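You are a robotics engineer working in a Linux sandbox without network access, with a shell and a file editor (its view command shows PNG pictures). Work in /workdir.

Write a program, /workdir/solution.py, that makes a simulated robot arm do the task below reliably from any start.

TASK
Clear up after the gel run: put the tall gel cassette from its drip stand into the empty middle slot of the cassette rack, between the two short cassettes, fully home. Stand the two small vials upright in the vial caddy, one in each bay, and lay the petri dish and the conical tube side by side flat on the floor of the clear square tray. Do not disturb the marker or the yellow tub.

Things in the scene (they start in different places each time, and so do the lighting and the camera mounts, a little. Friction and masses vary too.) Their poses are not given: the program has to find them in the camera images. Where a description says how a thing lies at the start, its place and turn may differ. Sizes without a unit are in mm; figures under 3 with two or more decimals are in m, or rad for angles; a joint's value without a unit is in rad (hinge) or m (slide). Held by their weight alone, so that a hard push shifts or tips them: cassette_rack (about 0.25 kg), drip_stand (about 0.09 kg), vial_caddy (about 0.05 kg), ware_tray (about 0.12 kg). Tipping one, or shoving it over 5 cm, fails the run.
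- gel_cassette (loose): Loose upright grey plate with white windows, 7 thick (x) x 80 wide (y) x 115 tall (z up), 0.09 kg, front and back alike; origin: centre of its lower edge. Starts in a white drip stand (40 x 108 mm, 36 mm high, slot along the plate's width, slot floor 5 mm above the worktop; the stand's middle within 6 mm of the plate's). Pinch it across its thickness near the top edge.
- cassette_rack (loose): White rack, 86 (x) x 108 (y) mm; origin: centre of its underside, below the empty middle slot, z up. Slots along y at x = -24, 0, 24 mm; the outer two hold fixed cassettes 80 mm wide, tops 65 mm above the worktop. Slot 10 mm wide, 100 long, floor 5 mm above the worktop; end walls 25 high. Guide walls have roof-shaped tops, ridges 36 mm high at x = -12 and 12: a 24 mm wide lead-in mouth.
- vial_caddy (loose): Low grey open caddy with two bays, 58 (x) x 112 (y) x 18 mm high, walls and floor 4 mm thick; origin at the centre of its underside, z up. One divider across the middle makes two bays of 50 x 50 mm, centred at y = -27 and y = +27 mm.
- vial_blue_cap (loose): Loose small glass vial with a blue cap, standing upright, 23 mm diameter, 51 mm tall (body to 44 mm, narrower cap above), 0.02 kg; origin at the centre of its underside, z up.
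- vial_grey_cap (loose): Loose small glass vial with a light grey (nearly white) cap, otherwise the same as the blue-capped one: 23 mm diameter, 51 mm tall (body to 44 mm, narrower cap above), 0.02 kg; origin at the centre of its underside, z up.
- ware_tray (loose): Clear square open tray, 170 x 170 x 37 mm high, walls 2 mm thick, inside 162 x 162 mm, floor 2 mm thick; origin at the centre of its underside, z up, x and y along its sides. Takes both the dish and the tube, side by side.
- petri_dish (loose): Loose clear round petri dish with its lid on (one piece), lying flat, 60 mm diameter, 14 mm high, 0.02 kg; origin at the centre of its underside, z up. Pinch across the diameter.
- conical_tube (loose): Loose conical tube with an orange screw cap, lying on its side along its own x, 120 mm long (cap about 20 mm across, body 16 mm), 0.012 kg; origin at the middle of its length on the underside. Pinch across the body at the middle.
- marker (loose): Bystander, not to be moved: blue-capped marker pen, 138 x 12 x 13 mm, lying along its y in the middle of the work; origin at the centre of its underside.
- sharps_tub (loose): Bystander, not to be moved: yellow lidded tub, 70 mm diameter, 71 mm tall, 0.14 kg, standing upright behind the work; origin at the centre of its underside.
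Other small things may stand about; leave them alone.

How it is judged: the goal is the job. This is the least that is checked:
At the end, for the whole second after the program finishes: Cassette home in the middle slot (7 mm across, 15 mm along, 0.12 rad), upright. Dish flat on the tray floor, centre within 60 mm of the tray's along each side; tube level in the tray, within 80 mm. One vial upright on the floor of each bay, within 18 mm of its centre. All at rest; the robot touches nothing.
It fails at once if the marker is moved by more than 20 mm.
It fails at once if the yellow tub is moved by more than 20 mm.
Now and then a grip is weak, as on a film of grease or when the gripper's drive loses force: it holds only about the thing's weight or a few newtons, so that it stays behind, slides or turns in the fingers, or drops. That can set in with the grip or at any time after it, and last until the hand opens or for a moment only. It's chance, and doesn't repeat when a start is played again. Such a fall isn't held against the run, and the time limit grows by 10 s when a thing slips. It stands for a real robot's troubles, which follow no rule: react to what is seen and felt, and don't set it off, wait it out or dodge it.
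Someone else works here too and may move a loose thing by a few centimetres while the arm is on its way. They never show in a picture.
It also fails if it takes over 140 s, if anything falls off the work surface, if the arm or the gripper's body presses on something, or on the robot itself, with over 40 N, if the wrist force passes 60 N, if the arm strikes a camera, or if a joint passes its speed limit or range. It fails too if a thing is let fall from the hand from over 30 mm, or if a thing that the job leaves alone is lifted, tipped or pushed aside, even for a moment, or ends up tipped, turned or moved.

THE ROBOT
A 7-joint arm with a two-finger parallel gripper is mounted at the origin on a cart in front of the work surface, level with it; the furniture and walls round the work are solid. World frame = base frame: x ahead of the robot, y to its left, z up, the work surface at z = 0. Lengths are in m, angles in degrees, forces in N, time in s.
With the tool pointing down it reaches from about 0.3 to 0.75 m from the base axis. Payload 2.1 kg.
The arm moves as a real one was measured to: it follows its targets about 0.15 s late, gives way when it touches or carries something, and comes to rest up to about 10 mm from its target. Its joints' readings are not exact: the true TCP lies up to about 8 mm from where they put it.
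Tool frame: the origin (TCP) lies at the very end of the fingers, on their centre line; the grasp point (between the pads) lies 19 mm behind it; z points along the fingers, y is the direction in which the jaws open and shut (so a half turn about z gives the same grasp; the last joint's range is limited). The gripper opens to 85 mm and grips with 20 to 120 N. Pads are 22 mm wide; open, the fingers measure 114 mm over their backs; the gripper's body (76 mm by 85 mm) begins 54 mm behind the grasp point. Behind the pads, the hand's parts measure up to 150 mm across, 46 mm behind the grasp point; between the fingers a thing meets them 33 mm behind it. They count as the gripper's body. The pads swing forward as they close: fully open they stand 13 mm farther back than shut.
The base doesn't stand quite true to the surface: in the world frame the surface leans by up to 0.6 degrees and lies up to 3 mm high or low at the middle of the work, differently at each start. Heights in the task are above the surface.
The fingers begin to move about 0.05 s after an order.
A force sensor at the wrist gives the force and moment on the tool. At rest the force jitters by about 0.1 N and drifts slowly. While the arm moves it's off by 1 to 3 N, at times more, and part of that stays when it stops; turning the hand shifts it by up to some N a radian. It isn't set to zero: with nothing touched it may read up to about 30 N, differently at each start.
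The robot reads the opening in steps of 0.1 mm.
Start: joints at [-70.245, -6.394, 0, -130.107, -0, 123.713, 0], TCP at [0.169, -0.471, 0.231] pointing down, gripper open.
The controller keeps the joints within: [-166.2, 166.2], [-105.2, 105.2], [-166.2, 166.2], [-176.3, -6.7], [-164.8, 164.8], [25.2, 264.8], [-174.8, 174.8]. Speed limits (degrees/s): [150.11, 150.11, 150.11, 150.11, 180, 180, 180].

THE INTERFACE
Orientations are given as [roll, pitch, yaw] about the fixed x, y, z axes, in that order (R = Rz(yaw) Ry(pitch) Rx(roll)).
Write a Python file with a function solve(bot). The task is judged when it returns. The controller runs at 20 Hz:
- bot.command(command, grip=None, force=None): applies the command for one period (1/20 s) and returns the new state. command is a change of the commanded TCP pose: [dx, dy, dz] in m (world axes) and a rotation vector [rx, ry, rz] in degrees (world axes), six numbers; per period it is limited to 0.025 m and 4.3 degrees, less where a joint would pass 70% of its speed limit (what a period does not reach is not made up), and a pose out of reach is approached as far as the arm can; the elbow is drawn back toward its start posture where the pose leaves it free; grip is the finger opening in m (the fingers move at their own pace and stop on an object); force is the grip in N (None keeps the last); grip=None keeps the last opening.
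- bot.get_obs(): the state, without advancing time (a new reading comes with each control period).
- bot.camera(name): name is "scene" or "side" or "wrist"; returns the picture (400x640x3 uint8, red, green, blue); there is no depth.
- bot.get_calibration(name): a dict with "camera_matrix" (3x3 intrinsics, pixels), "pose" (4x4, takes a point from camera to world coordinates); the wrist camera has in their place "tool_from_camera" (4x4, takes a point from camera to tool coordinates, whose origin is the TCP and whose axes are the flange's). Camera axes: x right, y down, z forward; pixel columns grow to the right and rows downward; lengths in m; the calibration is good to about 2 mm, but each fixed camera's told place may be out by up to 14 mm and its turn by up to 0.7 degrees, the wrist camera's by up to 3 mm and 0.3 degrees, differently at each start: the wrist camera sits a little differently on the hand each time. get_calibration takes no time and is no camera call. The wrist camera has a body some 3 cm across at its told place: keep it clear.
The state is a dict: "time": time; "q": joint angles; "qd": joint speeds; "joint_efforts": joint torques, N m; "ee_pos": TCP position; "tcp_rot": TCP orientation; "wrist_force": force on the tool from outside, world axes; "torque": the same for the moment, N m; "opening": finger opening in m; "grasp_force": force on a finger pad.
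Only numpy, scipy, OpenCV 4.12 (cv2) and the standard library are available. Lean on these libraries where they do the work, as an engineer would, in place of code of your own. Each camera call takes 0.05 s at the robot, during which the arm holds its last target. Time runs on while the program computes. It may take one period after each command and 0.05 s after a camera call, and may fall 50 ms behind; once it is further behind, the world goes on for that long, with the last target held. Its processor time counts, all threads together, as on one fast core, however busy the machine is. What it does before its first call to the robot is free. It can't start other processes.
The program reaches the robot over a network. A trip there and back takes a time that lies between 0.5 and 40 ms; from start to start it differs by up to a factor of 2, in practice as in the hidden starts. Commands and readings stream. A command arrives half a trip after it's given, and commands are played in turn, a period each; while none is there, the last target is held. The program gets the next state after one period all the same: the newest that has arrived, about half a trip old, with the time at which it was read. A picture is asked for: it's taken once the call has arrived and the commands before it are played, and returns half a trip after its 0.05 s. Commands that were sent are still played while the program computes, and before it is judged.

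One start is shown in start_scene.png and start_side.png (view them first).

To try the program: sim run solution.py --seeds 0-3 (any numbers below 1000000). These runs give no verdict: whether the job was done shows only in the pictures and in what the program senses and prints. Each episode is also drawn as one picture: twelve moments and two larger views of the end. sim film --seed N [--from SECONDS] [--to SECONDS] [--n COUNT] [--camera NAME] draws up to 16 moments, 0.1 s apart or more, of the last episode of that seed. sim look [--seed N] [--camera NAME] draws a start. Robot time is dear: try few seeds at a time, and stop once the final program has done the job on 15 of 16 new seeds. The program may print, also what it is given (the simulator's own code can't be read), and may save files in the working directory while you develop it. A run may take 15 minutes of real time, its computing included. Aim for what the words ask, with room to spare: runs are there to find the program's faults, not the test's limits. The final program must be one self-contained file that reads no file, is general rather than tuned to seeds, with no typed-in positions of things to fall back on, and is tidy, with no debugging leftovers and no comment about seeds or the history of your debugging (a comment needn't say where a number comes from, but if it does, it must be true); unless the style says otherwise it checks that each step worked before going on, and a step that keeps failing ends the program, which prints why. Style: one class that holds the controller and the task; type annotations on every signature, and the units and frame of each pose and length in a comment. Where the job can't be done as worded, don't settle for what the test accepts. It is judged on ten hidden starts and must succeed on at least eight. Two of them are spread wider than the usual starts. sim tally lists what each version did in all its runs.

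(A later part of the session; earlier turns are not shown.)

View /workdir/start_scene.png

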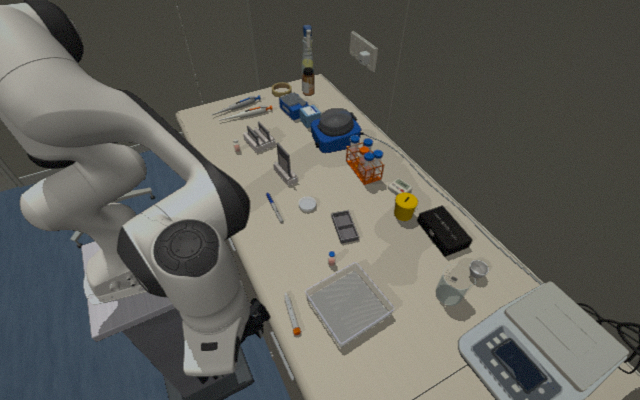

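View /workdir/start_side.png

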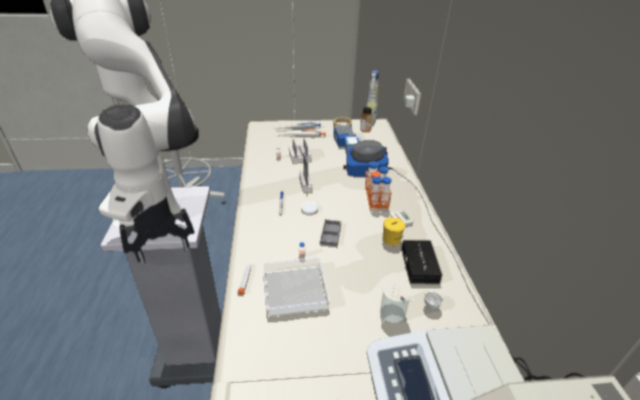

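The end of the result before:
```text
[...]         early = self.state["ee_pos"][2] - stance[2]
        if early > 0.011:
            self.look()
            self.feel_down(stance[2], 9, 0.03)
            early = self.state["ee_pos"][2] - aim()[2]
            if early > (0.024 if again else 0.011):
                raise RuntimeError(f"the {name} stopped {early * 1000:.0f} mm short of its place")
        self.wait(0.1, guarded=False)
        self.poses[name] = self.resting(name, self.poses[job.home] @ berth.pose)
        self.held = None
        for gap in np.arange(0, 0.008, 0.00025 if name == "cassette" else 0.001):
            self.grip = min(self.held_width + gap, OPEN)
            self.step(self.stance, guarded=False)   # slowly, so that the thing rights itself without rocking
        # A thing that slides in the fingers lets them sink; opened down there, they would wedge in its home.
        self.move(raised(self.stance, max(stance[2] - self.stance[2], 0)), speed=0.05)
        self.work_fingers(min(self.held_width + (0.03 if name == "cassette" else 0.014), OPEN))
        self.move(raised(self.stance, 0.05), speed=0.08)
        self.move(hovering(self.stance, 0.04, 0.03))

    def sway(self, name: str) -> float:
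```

```bash
cd /workdir; cat > fin.sh <<'F'
cd /workdir; sim run solution.py --seeds $1 > o.txt 2>&1; cat o.txt >> final.txt; grep -v -e printed: -e "^ *[89]\.[0-9] s  found the" -e drawn o.txt
python3 - <<'G'
import re,cv2,numpy as np
I=[]
for s,f in re.findall(r'seed (\d+) drawn, picture: (\S+)',open('o.txt').read()):
    im=cv2.imread(f); t=np.hstack([cv2.resize(im[675:1125,75:525],(400,400)),cv2.resize(im[800:1080,780:1060],(500,400),interpolation=cv2.INTER_CUBIC)]); cv2.putText(t,s,(410,30),0,1,(0,0,255),2); I.append(t)
I+=[I[0]*0]*(len(I)%2)
cv2.imwrite('m.png',np.vstack([np.hstack(I[i:i+2]) for i in range(0,len(I),2)]))
G
F
bash fin.sh 104-107
```

View /workdir/m.png

```text
seed 104: ran (84.07 s, 4.18 s of it while the program computed)
  peaks (forces smoothed over 0.04 s; joint_speed as a share of its limit): {'wrist_N': 12.63, 'joint_speed': 0.49}
      25.6 s  the dish is in the tray
      39.1 s  the tube is in the tray
      54.4 s  the blue vial is in the caddy
      66.9 s  the grey vial is in the caddy
      82.7 s  the cassette is in the rack
      82.7 s  all is put away
seed 105: ran (87.33 s, 4.44 s of it while the program computed)
  peaks (forces smoothed over 0.04 s; joint_speed as a share of its limit): {'wrist_N': 13.93, 'joint_speed': 0.49}; upsets: ['cassette_rack was moved 29 mm at 75.5 s']
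      25.6 s  the dish is in the tray
      40.8 s  the tube is in the tray
      54.6 s  the blue vial is in the caddy
      66.9 s  the grey vial is in the caddy
      85.9 s  the cassette is in the rack
      85.9 s  all is put away
seed 106: ran (86.63 s, 4.47 s of it while the program computed)
  peaks (forces smoothed over 0.04 s; joint_speed as a share of its limit): {'wrist_N': 12.64, 'joint_speed': 0.47}
      25.1 s  the dish is in the tray
      42.0 s  the tube is in the tray
      55.3 s  the blue vial is in the caddy
      68.2 s  the grey vial is in the caddy
      85.2 s  the cassette is in the rack
      85.2 s  all is put away
seed 107: ran (85.98 s, 4.53 s of it while the program computed)
  peaks (forces smoothed over 0.04 s; joint_speed as a share of its limit): {'wrist_N': 12.55, 'joint_speed': 0.63}
      25.8 s  the dish is in the tray
      41.1 s  the tube is in the tray
      54.0 s  the blue vial is in the caddy
      68.0 s  the grey vial is in the caddy
      84.6 s  the cassette is in the rack
      84.6 s  all is put away
4 run
```

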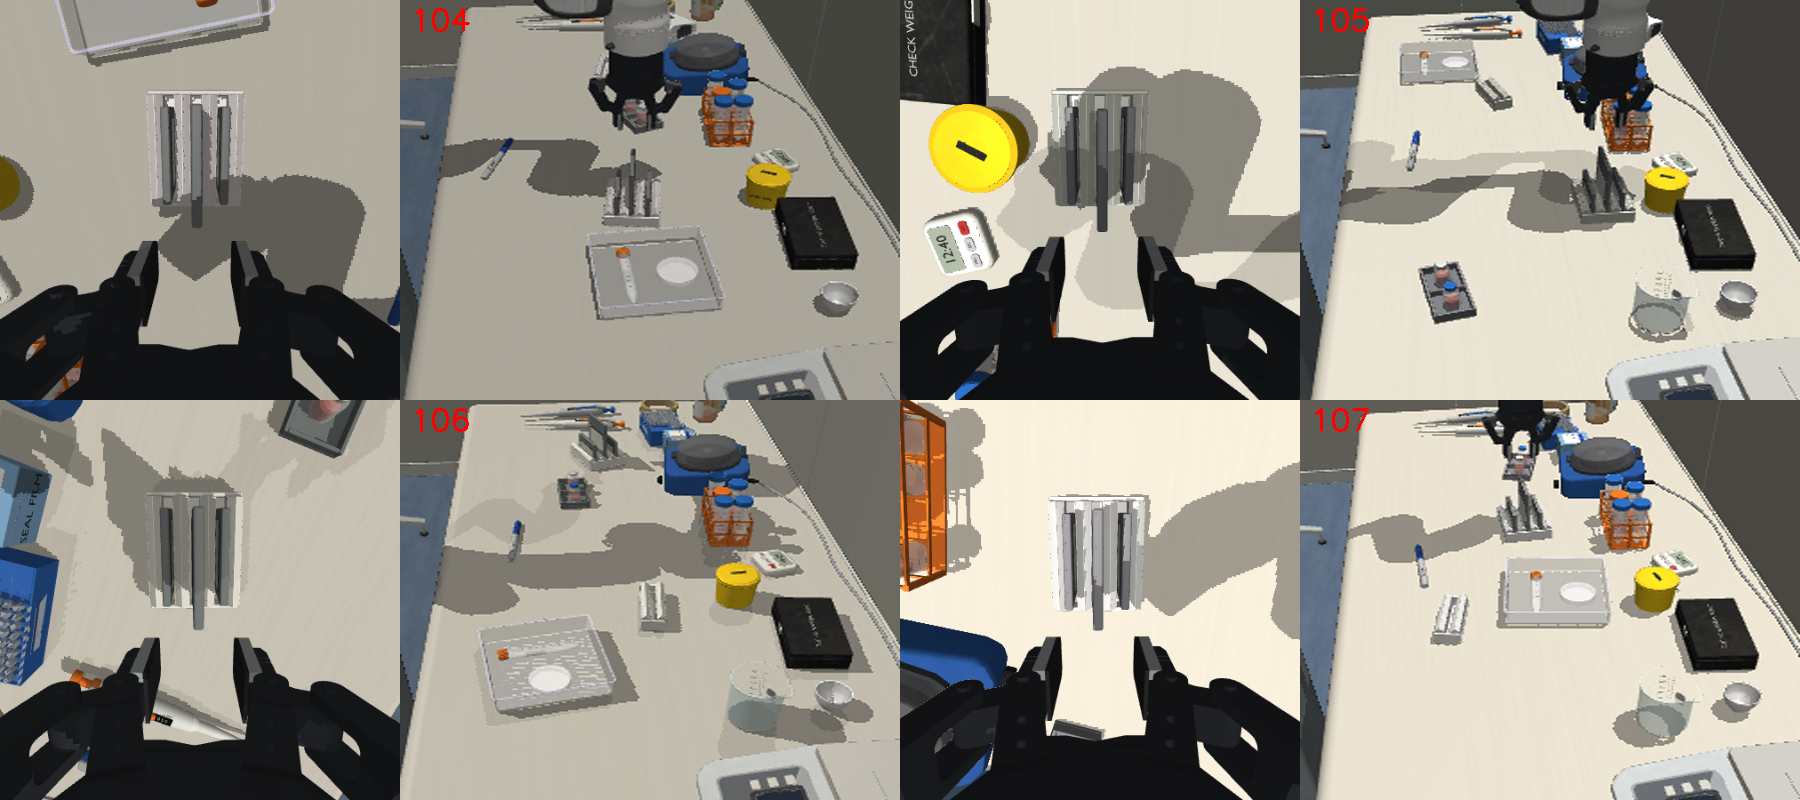

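```bash
cd /workdir; sim film --seed 104 --from 66.5 --to 66.9 --n 1 --camera wrist; sim film --seed 107 --from 67.6 --to 68 --n 1 --camera wrist; python3 - <<'F'
import glob,os,cv2,numpy as np
f=sorted(glob.glob('pics/part_*'),key=os.path.getmtime)[-2:]
cv2.imwrite('c.png',np.hstack([cv2.imread(x) for x in f]))
F
bash fin.sh 108-111
```

View /workdir/c.png

View /workdir/m.png

```text
picture: /workdir/pics/part_6_104.png
picture: /workdir/pics/part_7_107.png
seed 108: ran (108.57 s, 4.63 s of it while the program computed)
  peaks (forces smoothed over 0.04 s; joint_speed as a share of its limit): {'wrist_N': 14.41, 'joint_speed': 0.5}; upsets: ['cassette_rack was moved 27 mm at 12.3 s']
      24.7 s  the dish is in the tray
      38.7 s  the tube is in the tray
      45.0 s  the grip on the blue vial is weak
      51.4 s  the grip on the blue vial is weak
      64.9 s  the blue vial is in the caddy
      72.1 s  the grip on the grey vial is weak
      89.4 s  the grey vial is in the caddy
     107.2 s  the cassette is in the rack
     107.2 s  all is put away
seed 109: ran (88.7 s, 4.3 s of it while the program computed)
  peaks (forces smoothed over 0.04 s; joint_speed as a share of its limit): {'wrist_N': 15.88, 'joint_speed': 0.64}
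      19.9 s  the dish has shifted by 9 mm in the fingers
      25.3 s  the dish is in the tray
      39.8 s  the tube is in the tray
      56.3 s  the blue vial is in the caddy
      70.4 s  the grey vial is in the caddy
      87.3 s  the cassette is in the rack
      87.3 s  all is put away
seed 110: ran (84.34 s, 4.48 s of it while the program computed)
  peaks (forces smoothed over 0.04 s; joint_speed as a share of its limit): {'wrist_N': 15.54, 'joint_speed': 0.48}
      25.2 s  the dish is in the tray
      39.6 s  the tube is in the tray
      53.6 s  the blue vial is in the caddy
      67.0 s  the grey vial is in the caddy
      82.9 s  the cassette is in the rack
      82.9 s  all is put away
seed 111: ran (84.54 s, 4.44 s of it while the program computed)
  peaks (forces smoothed over 0.04 s; joint_speed as a share of its limit): {'wrist_N': 10.52, 'joint_speed': 0.44}
      26.5 s  the dish is in the tray
      40.0 s  the tube is in the tray
      53.8 s  the blue vial is in the caddy
      67.2 s  the grey vial is in the caddy
      83.2 s  the cassette is in the rack
      83.2 s  all is put away
4 run
```

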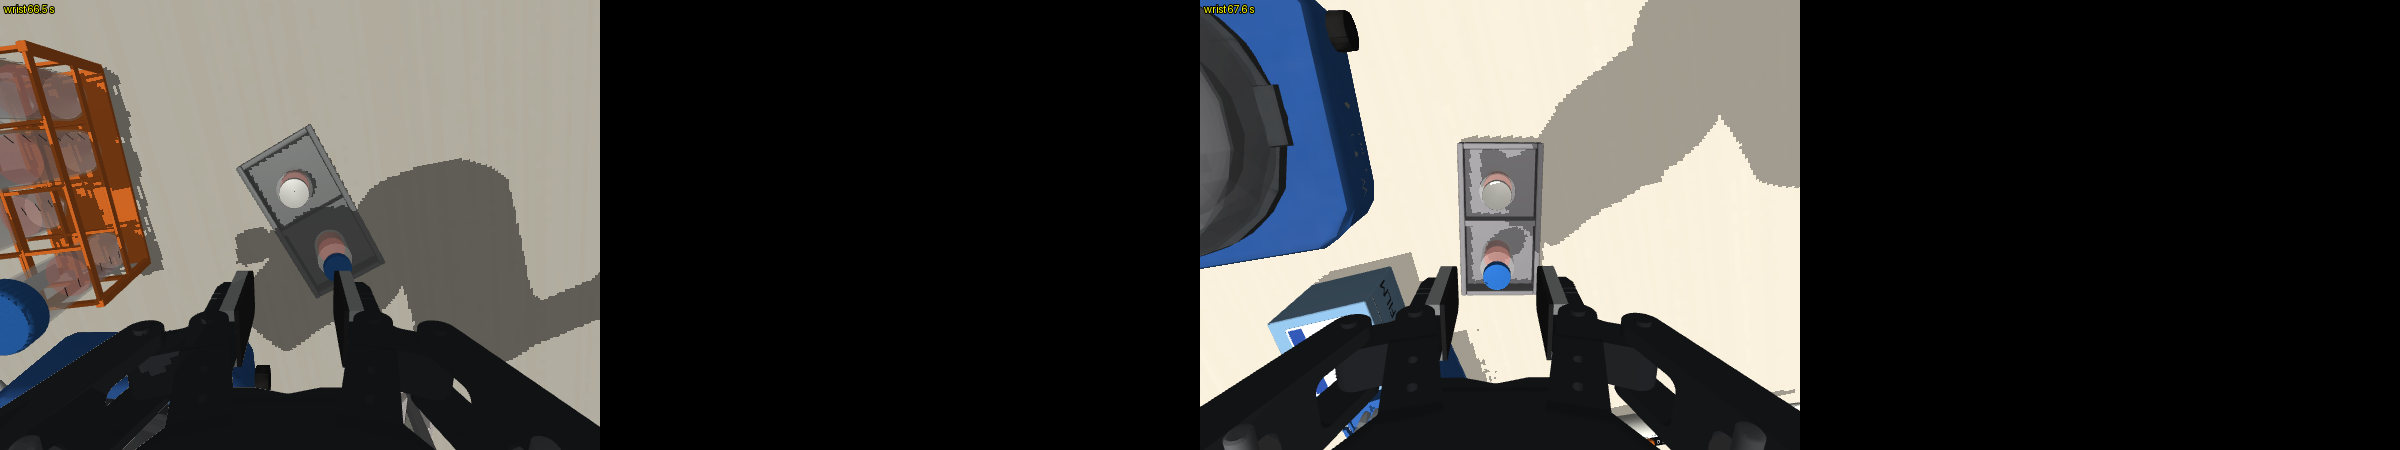

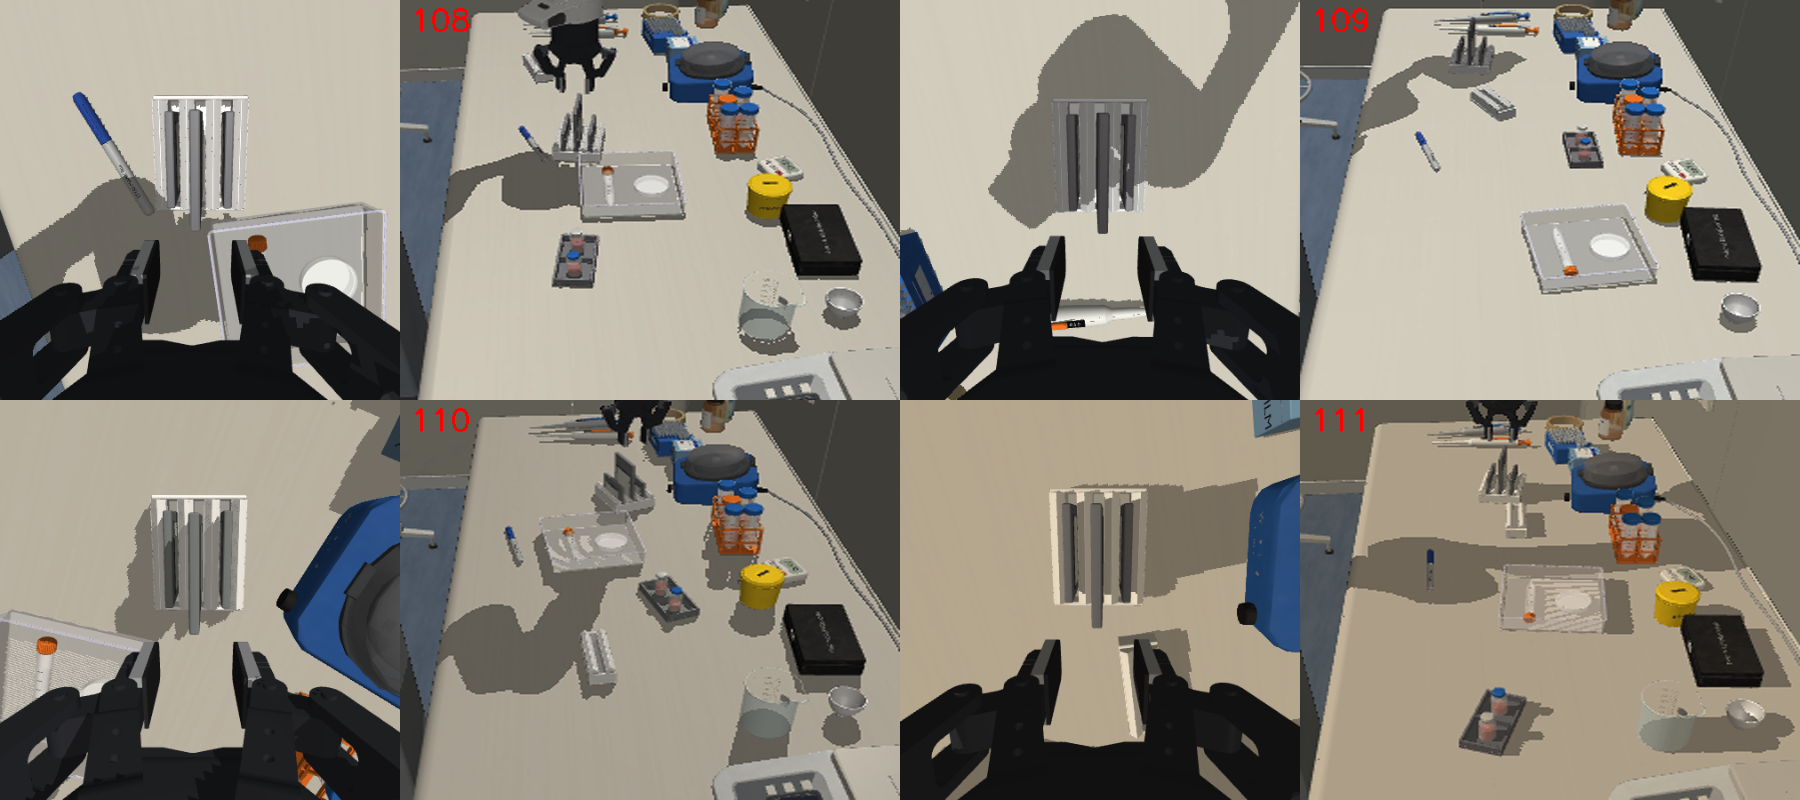

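```bash
cd /workdir; bash fin.sh 112-115
```

View /workdir/m.png

```text
seed 112: ran (86.74 s, 4.4 s of it while the program computed)
  peaks (forces smoothed over 0.04 s; joint_speed as a share of its limit): {'wrist_N': 11.76, 'joint_speed': 0.55}
      25.0 s  the dish is in the tray
      39.2 s  the tube is in the tray
      53.1 s  the blue vial is in the caddy
      68.8 s  the grey vial is in the caddy
      85.3 s  the cassette is in the rack
      85.3 s  all is put away
seed 113: ran (94.74 s, 4.4 s of it while the program computed)
  peaks (forces smoothed over 0.04 s; joint_speed as a share of its limit): {'wrist_N': 17.05, 'joint_speed': 0.64}
      26.4 s  the dish is in the tray
      43.0 s  the tube is in the tray
      58.2 s  the blue vial is in the caddy
      71.2 s  the grey vial is in the caddy
      77.0 s  the grip on the cassette is weak
      93.3 s  the cassette is in the rack
      93.3 s  all is put away
seed 114: ran (84.53 s, 4.62 s of it while the program computed)
  peaks (forces smoothed over 0.04 s; joint_speed as a share of its limit): {'wrist_N': 13.77, 'joint_speed': 0.48}
      25.0 s  the dish is in the tray
      39.4 s  the tube is in the tray
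      53.7 s  the blue vial is in the caddy
      66.2 s  the grey vial is in the caddy
      83.1 s  the cassette is in the rack
      83.1 s  all is put away
seed 115: ran (92.29 s, 4.71 s of it while the program computed)
  peaks (forces smoothed over 0.04 s; joint_speed as a share of its limit): {'wrist_N': 21.74, 'joint_speed': 0.52}
      27.4 s  the dish is in the tray
      41.0 s  the tube is in the tray
      53.5 s  the blue vial is in the caddy
      59.6 s  the grip on the grey vial is weak
      74.6 s  the grey vial is in the caddy
      90.9 s  the cassette is in the rack
      90.9 s  all is put away
4 run
```

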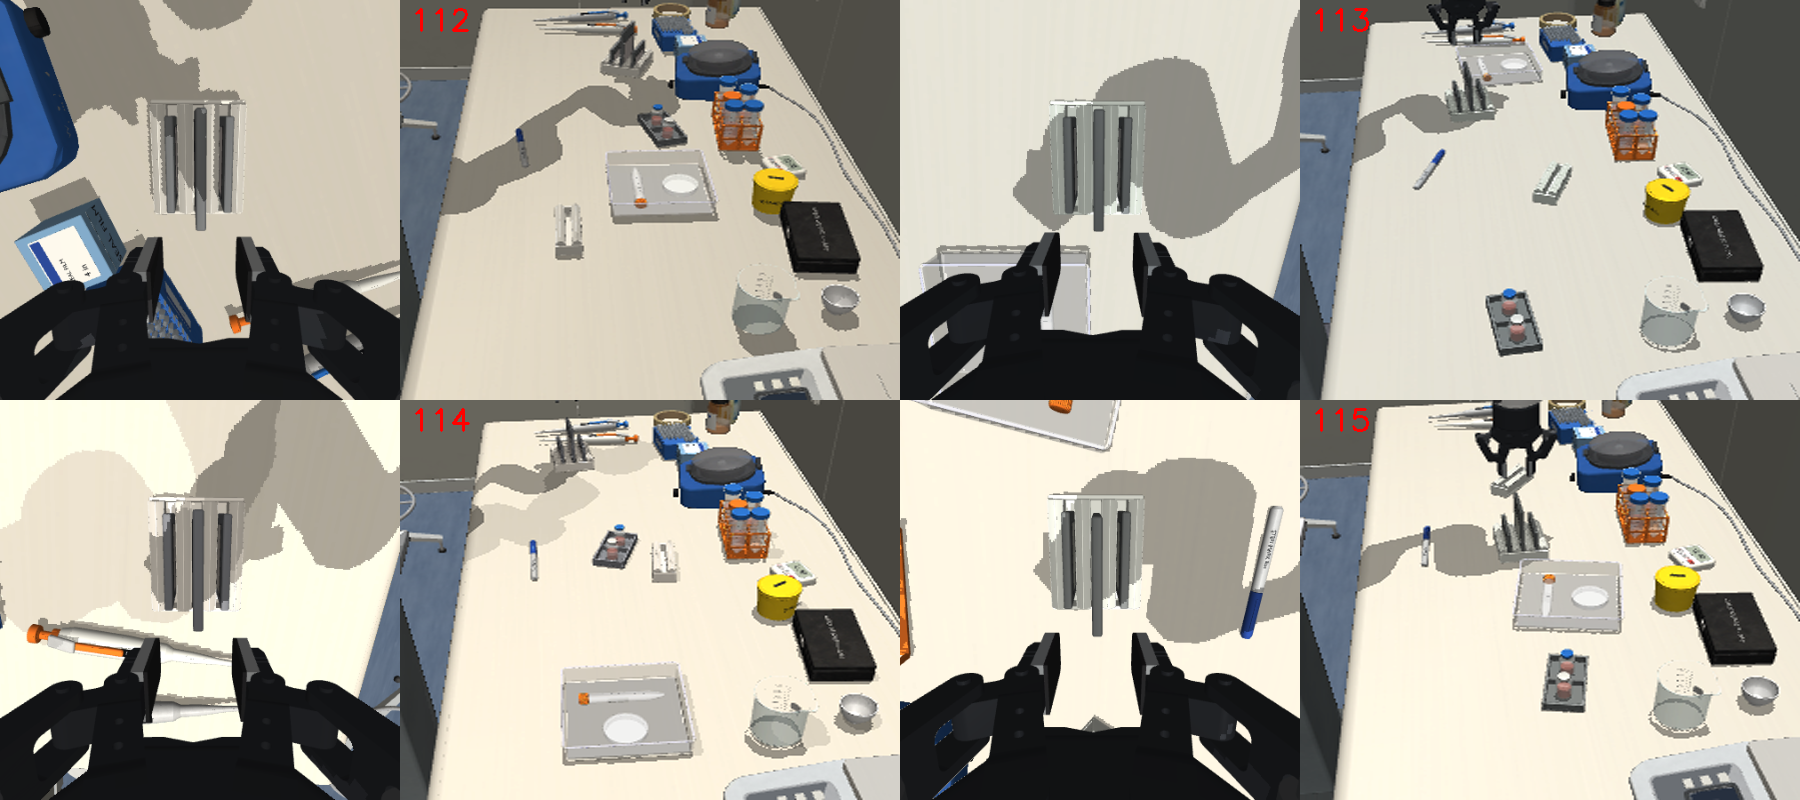

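```bash
cd /workdir; bash fin.sh 116-119; sim tally | tail -8
```

View /workdir/m.png

```text
seed 116: ran (91.02 s, 4.81 s of it while the program computed)
  peaks (forces smoothed over 0.04 s; joint_speed as a share of its limit): {'wrist_N': 14.9, 'joint_speed': 0.48}
      24.8 s  the dish is in the tray
      38.4 s  the tube is in the tray
      51.0 s  the blue vial is in the caddy
      64.6 s  the grey vial is in the caddy
      73.0 s  the grip on the cassette is weak
      89.6 s  the cassette is in the rack
      89.6 s  all is put away
seed 117: ran (96.59 s, 4.74 s of it while the program computed)
  peaks (forces smoothed over 0.04 s; joint_speed as a share of its limit): {'wrist_N': 16.97, 'joint_speed': 0.49}; upsets: ['cassette_rack was moved 29 mm at 12.2 s']
      25.7 s  the dish is in the tray
      39.2 s  the tube is in the tray
      46.9 s  the grip on the blue vial is weak
      61.1 s  the blue vial is in the caddy
      78.2 s  the grey vial is in the caddy
      95.2 s  the cassette is in the rack
      95.2 s  all is put away
seed 118: ran (82.11 s, 4.3 s of it while the program computed)
  peaks (forces smoothed over 0.04 s; joint_speed as a share of its limit): {'wrist_N': 14.07, 'joint_speed': 0.58}; upsets: ['cassette_rack was moved 15 mm at 12.3 s']
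      25.3 s  the dish is in the tray
      39.7 s  the tube is in the tray
      52.6 s  the blue vial is in the caddy
      65.4 s  the grey vial is in the caddy
      80.7 s  the cassette is in the rack
      80.7 s  all is put away
seed 119: ran (83.92 s, 4.46 s of it while the program computed)
  peaks (forces smoothed over 0.04 s; joint_speed as a share of its limit): {'wrist_N': 12.74, 'joint_speed': 0.43}; upsets: ['cassette_rack was moved 27 mm at 13.7 s']
      25.8 s  the dish is in the tray
      40.0 s  the tube is in the tray
      53.0 s  the blue vial is in the caddy
      65.6 s  the grey vial is in the caddy
      82.5 s  the cassette is in the rack
      82.5 s  all is put away
4 run
version 8, dev.py: 4 runs, on seeds 6,16,18-19; peak wrist force 15 N, highest fall 0 mm, largest shift of a thing to be left alone 2 mm
version 9, dev.py: 3 runs, on seeds 20-22; peak wrist force 62 N, highest fall 99 mm, largest shift of a thing to be left alone 3 mm
version 10, dev.py: 3 runs, on seeds 20-22; peak wrist force 11 N, highest fall 98 mm, largest shift of a thing to be left alone 0 mm
version 11, solution.py: 4 runs, on seeds 100-103; peak wrist force 14 N, highest fall 0 mm, largest shift of a thing to be left alone 2 mm
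version 12, dev.py: 1 runs, on seeds 103; peak wrist force 5 N, highest fall 0 mm, largest shift of a thing to be left alone 0 mm
version 13, dev.py: 1 runs, on seeds 103; peak wrist force 9 N, highest fall 0 mm, largest shift of a thing to be left alone 0 mm
version 14, dev.py: 2 runs, on seeds 101,103; peak wrist force 14 N, highest fall 1 mm, largest shift of a thing to be left alone 2 mm
version 15, solution.py as it stands: 16 runs, on seeds 104-119; peak wrist force 22 N, highest fall 2 mm, largest shift of a thing to be left alone 4 mm
```

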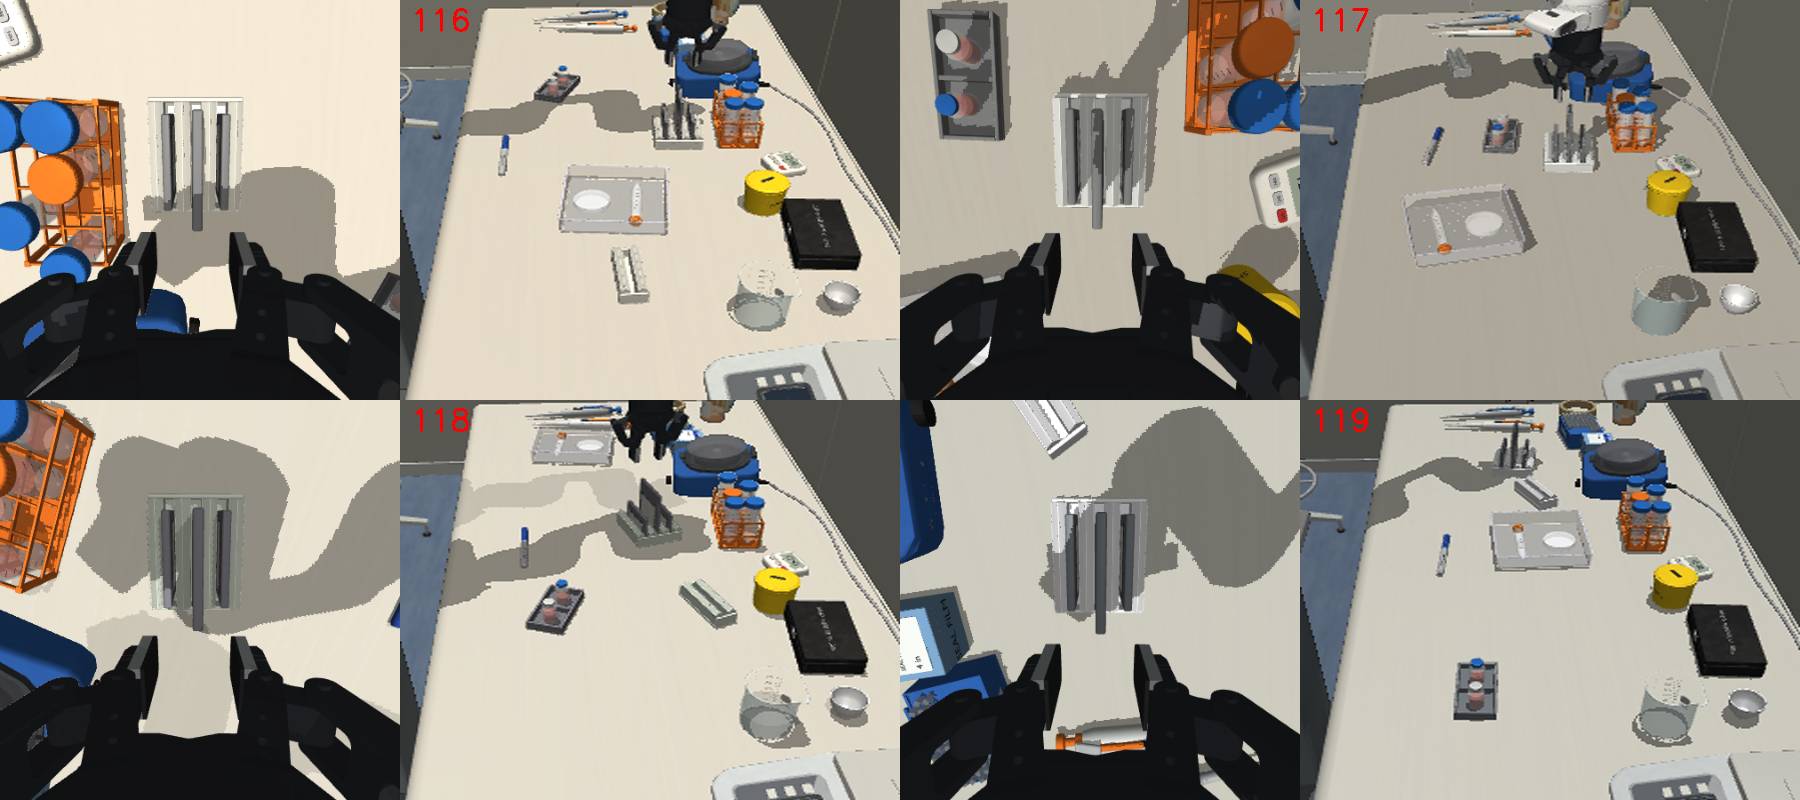

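```bash
cd /workdir; python3 - <<'F'
import re,subprocess,cv2,numpy as np
T={int(s):float(t) for s,t in re.findall(r'seed (\d+): ran \(([\d.]+) s',open('final.txt').read()) if int(s)>=104}
def film(s,a,b,n,c):
    o=subprocess.run(f'sim film --seed {s} --from {a:.2f} --to {b:.2f} --n {n} --camera {c}',shell=True,capture_output=True,text=True).stdout
    return cv2.imread(o.split()[-1])
D=[];R=[]
for s,t in T.items():
    im=film(s,0,t,2,'side'); a,b=im[:,:600],im[:,600:1200]
    g=lambda x:cv2.cvtColor(x,cv2.COLOR_BGR2GRAY)
    d=np.dstack([g(a),g(b),g(b)])[130:370,190:460]; d=cv2.resize(d,None,fx=1.8,fy=1.8,interpolation=cv2.INTER_CUBIC); cv2.putText(d,str(s),(5,25),0,.8,(0,0,255),2); D.append(d)
    im=film(s,t-1.5,t,16,'wrist'); h,w=im.shape[0]//4,im.shape[1]//4
    R.append(cv2.resize(np.vstack([im[r*h:(r+1)*h,c*w:(c+1)*w][85:86,125:175] for r in range(4) for c in range(4)]),None,fx=4,fy=16,interpolation=cv2.INTER_NEAREST))
cv2.imwrite('m.png',np.vstack([np.hstack(D[i:i+4]) for i in range(0,16,4)]))
cv2.imwrite('c.png',np.vstack([np.hstack(R[:8]),np.hstack(R[8:])]))
F
```

View /workdir/m.png

View /workdir/c.png

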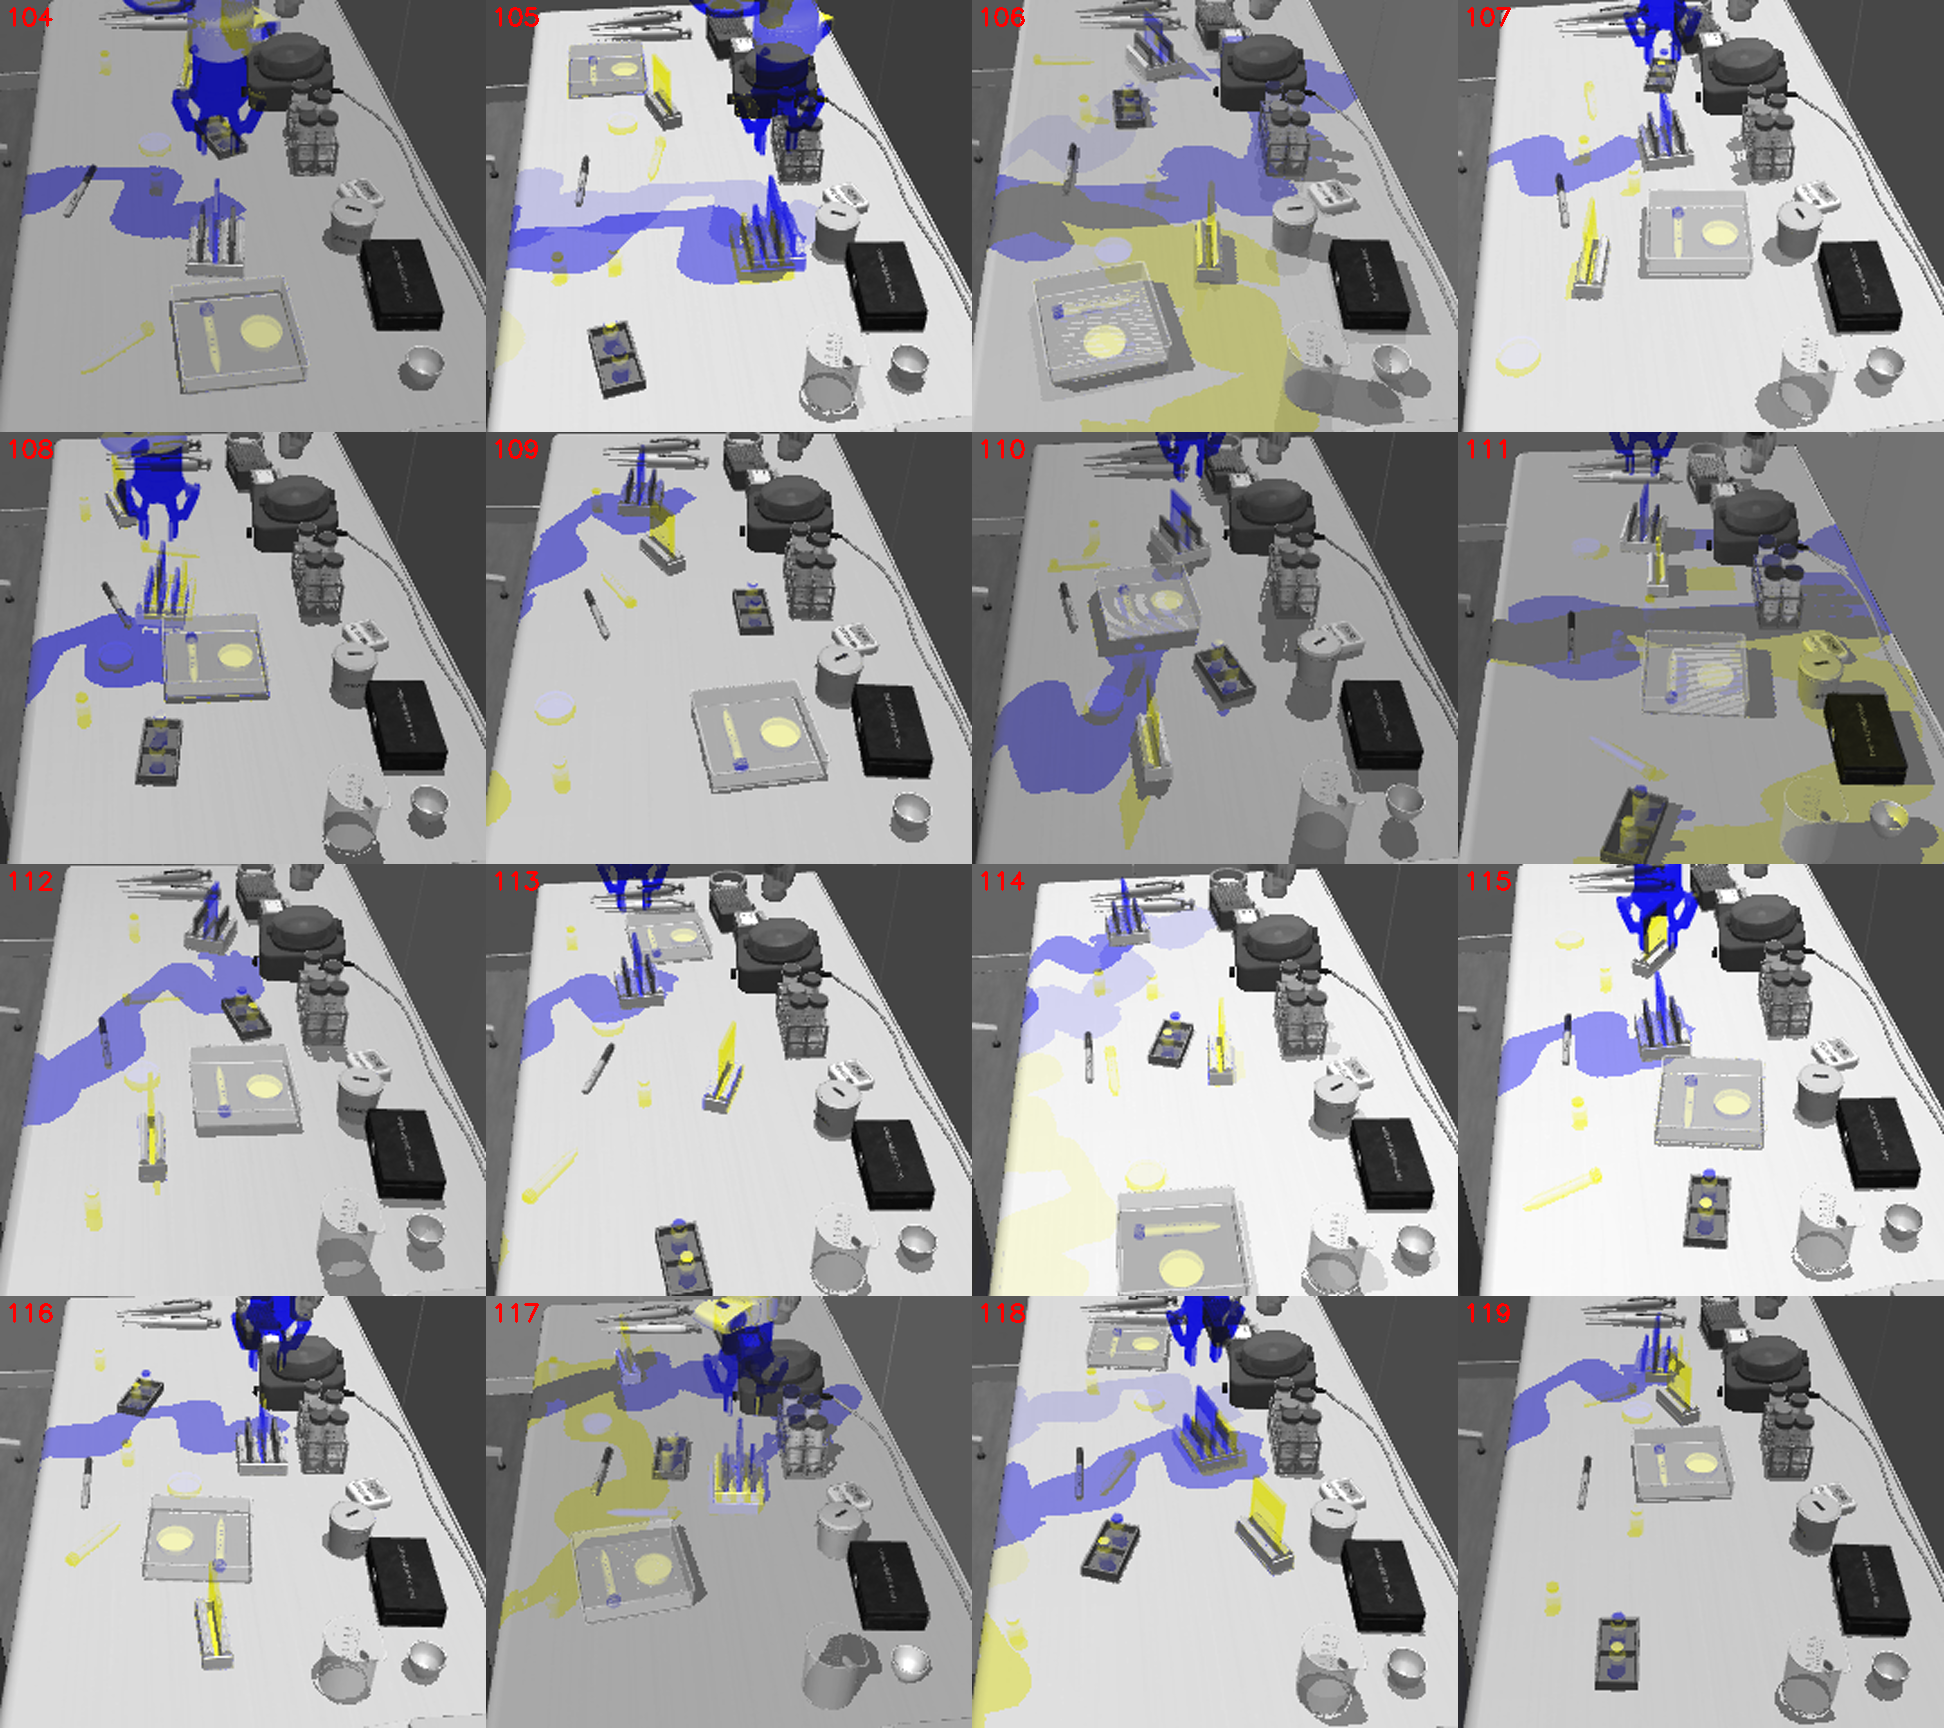

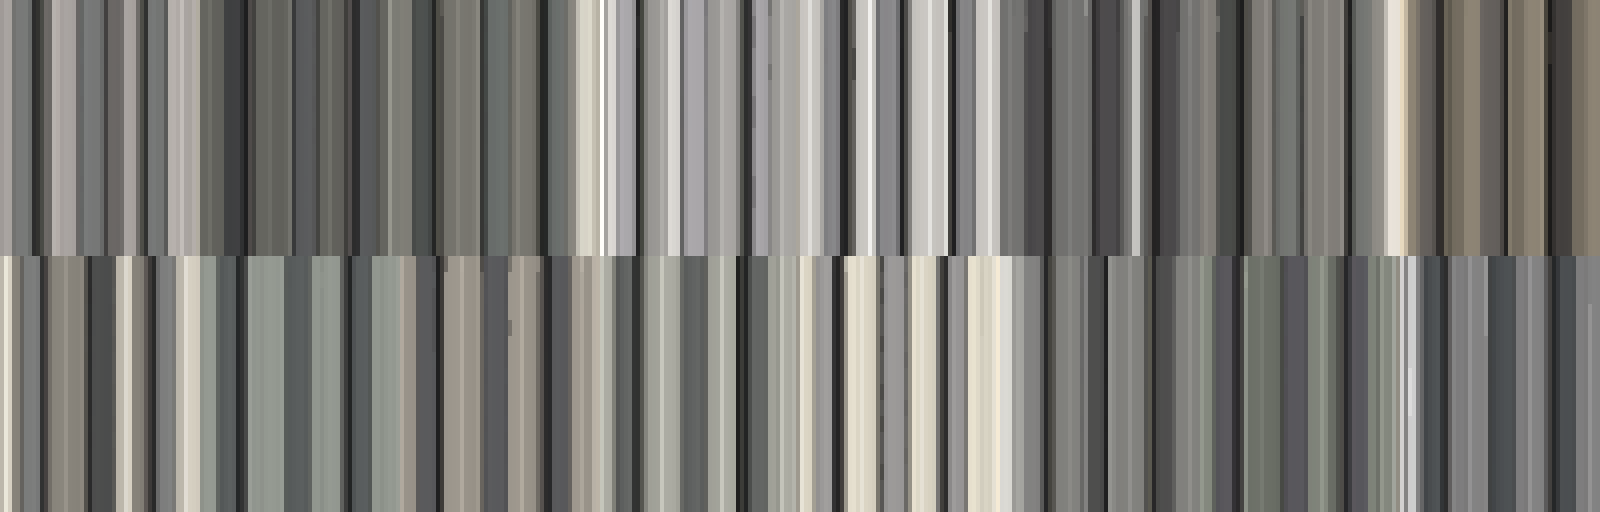

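```bash
cd /workdir; python3 - <<'F'
import ast,re
s=open('solution.py').read();t=ast.parse(s)
F=[n for n in ast.walk(t) if isinstance(n,ast.FunctionDef)]
print('unannotated',[f.name for f in F if f.returns is None or any(a.annotation is None and a.arg!='self' for a in f.args.args+([f.args.vararg] if f.args.vararg else []))])
print('classes',[n.name for n in ast.walk(t) if isinstance(n,ast.ClassDef)])
print('unused',[n for n in {f.name for f in F}|set(re.findall(r'(?m)^([A-Z_]+) =',s)) if len(re.findall(r'\b'+n+r'\b',s))<2])
print(len(s.splitlines()),max(map(len,s.splitlines())),re.findall(r'(?i)seed|debug|open\(|pickle',s))
F
sim tally | tail -1; grep -c "is weak" <(awk '/^seed 104/{f=1}f' final.txt)
```

```text
unannotated []
classes ['ClearUp']
unused ['__init__']
1168 120 []
version 15, solution.py as it stands: 16 runs, on seeds 104-119; peak wrist force 22 N, highest fall 2 mm, largest shift of a thing to be left alone 4 mm
7
```

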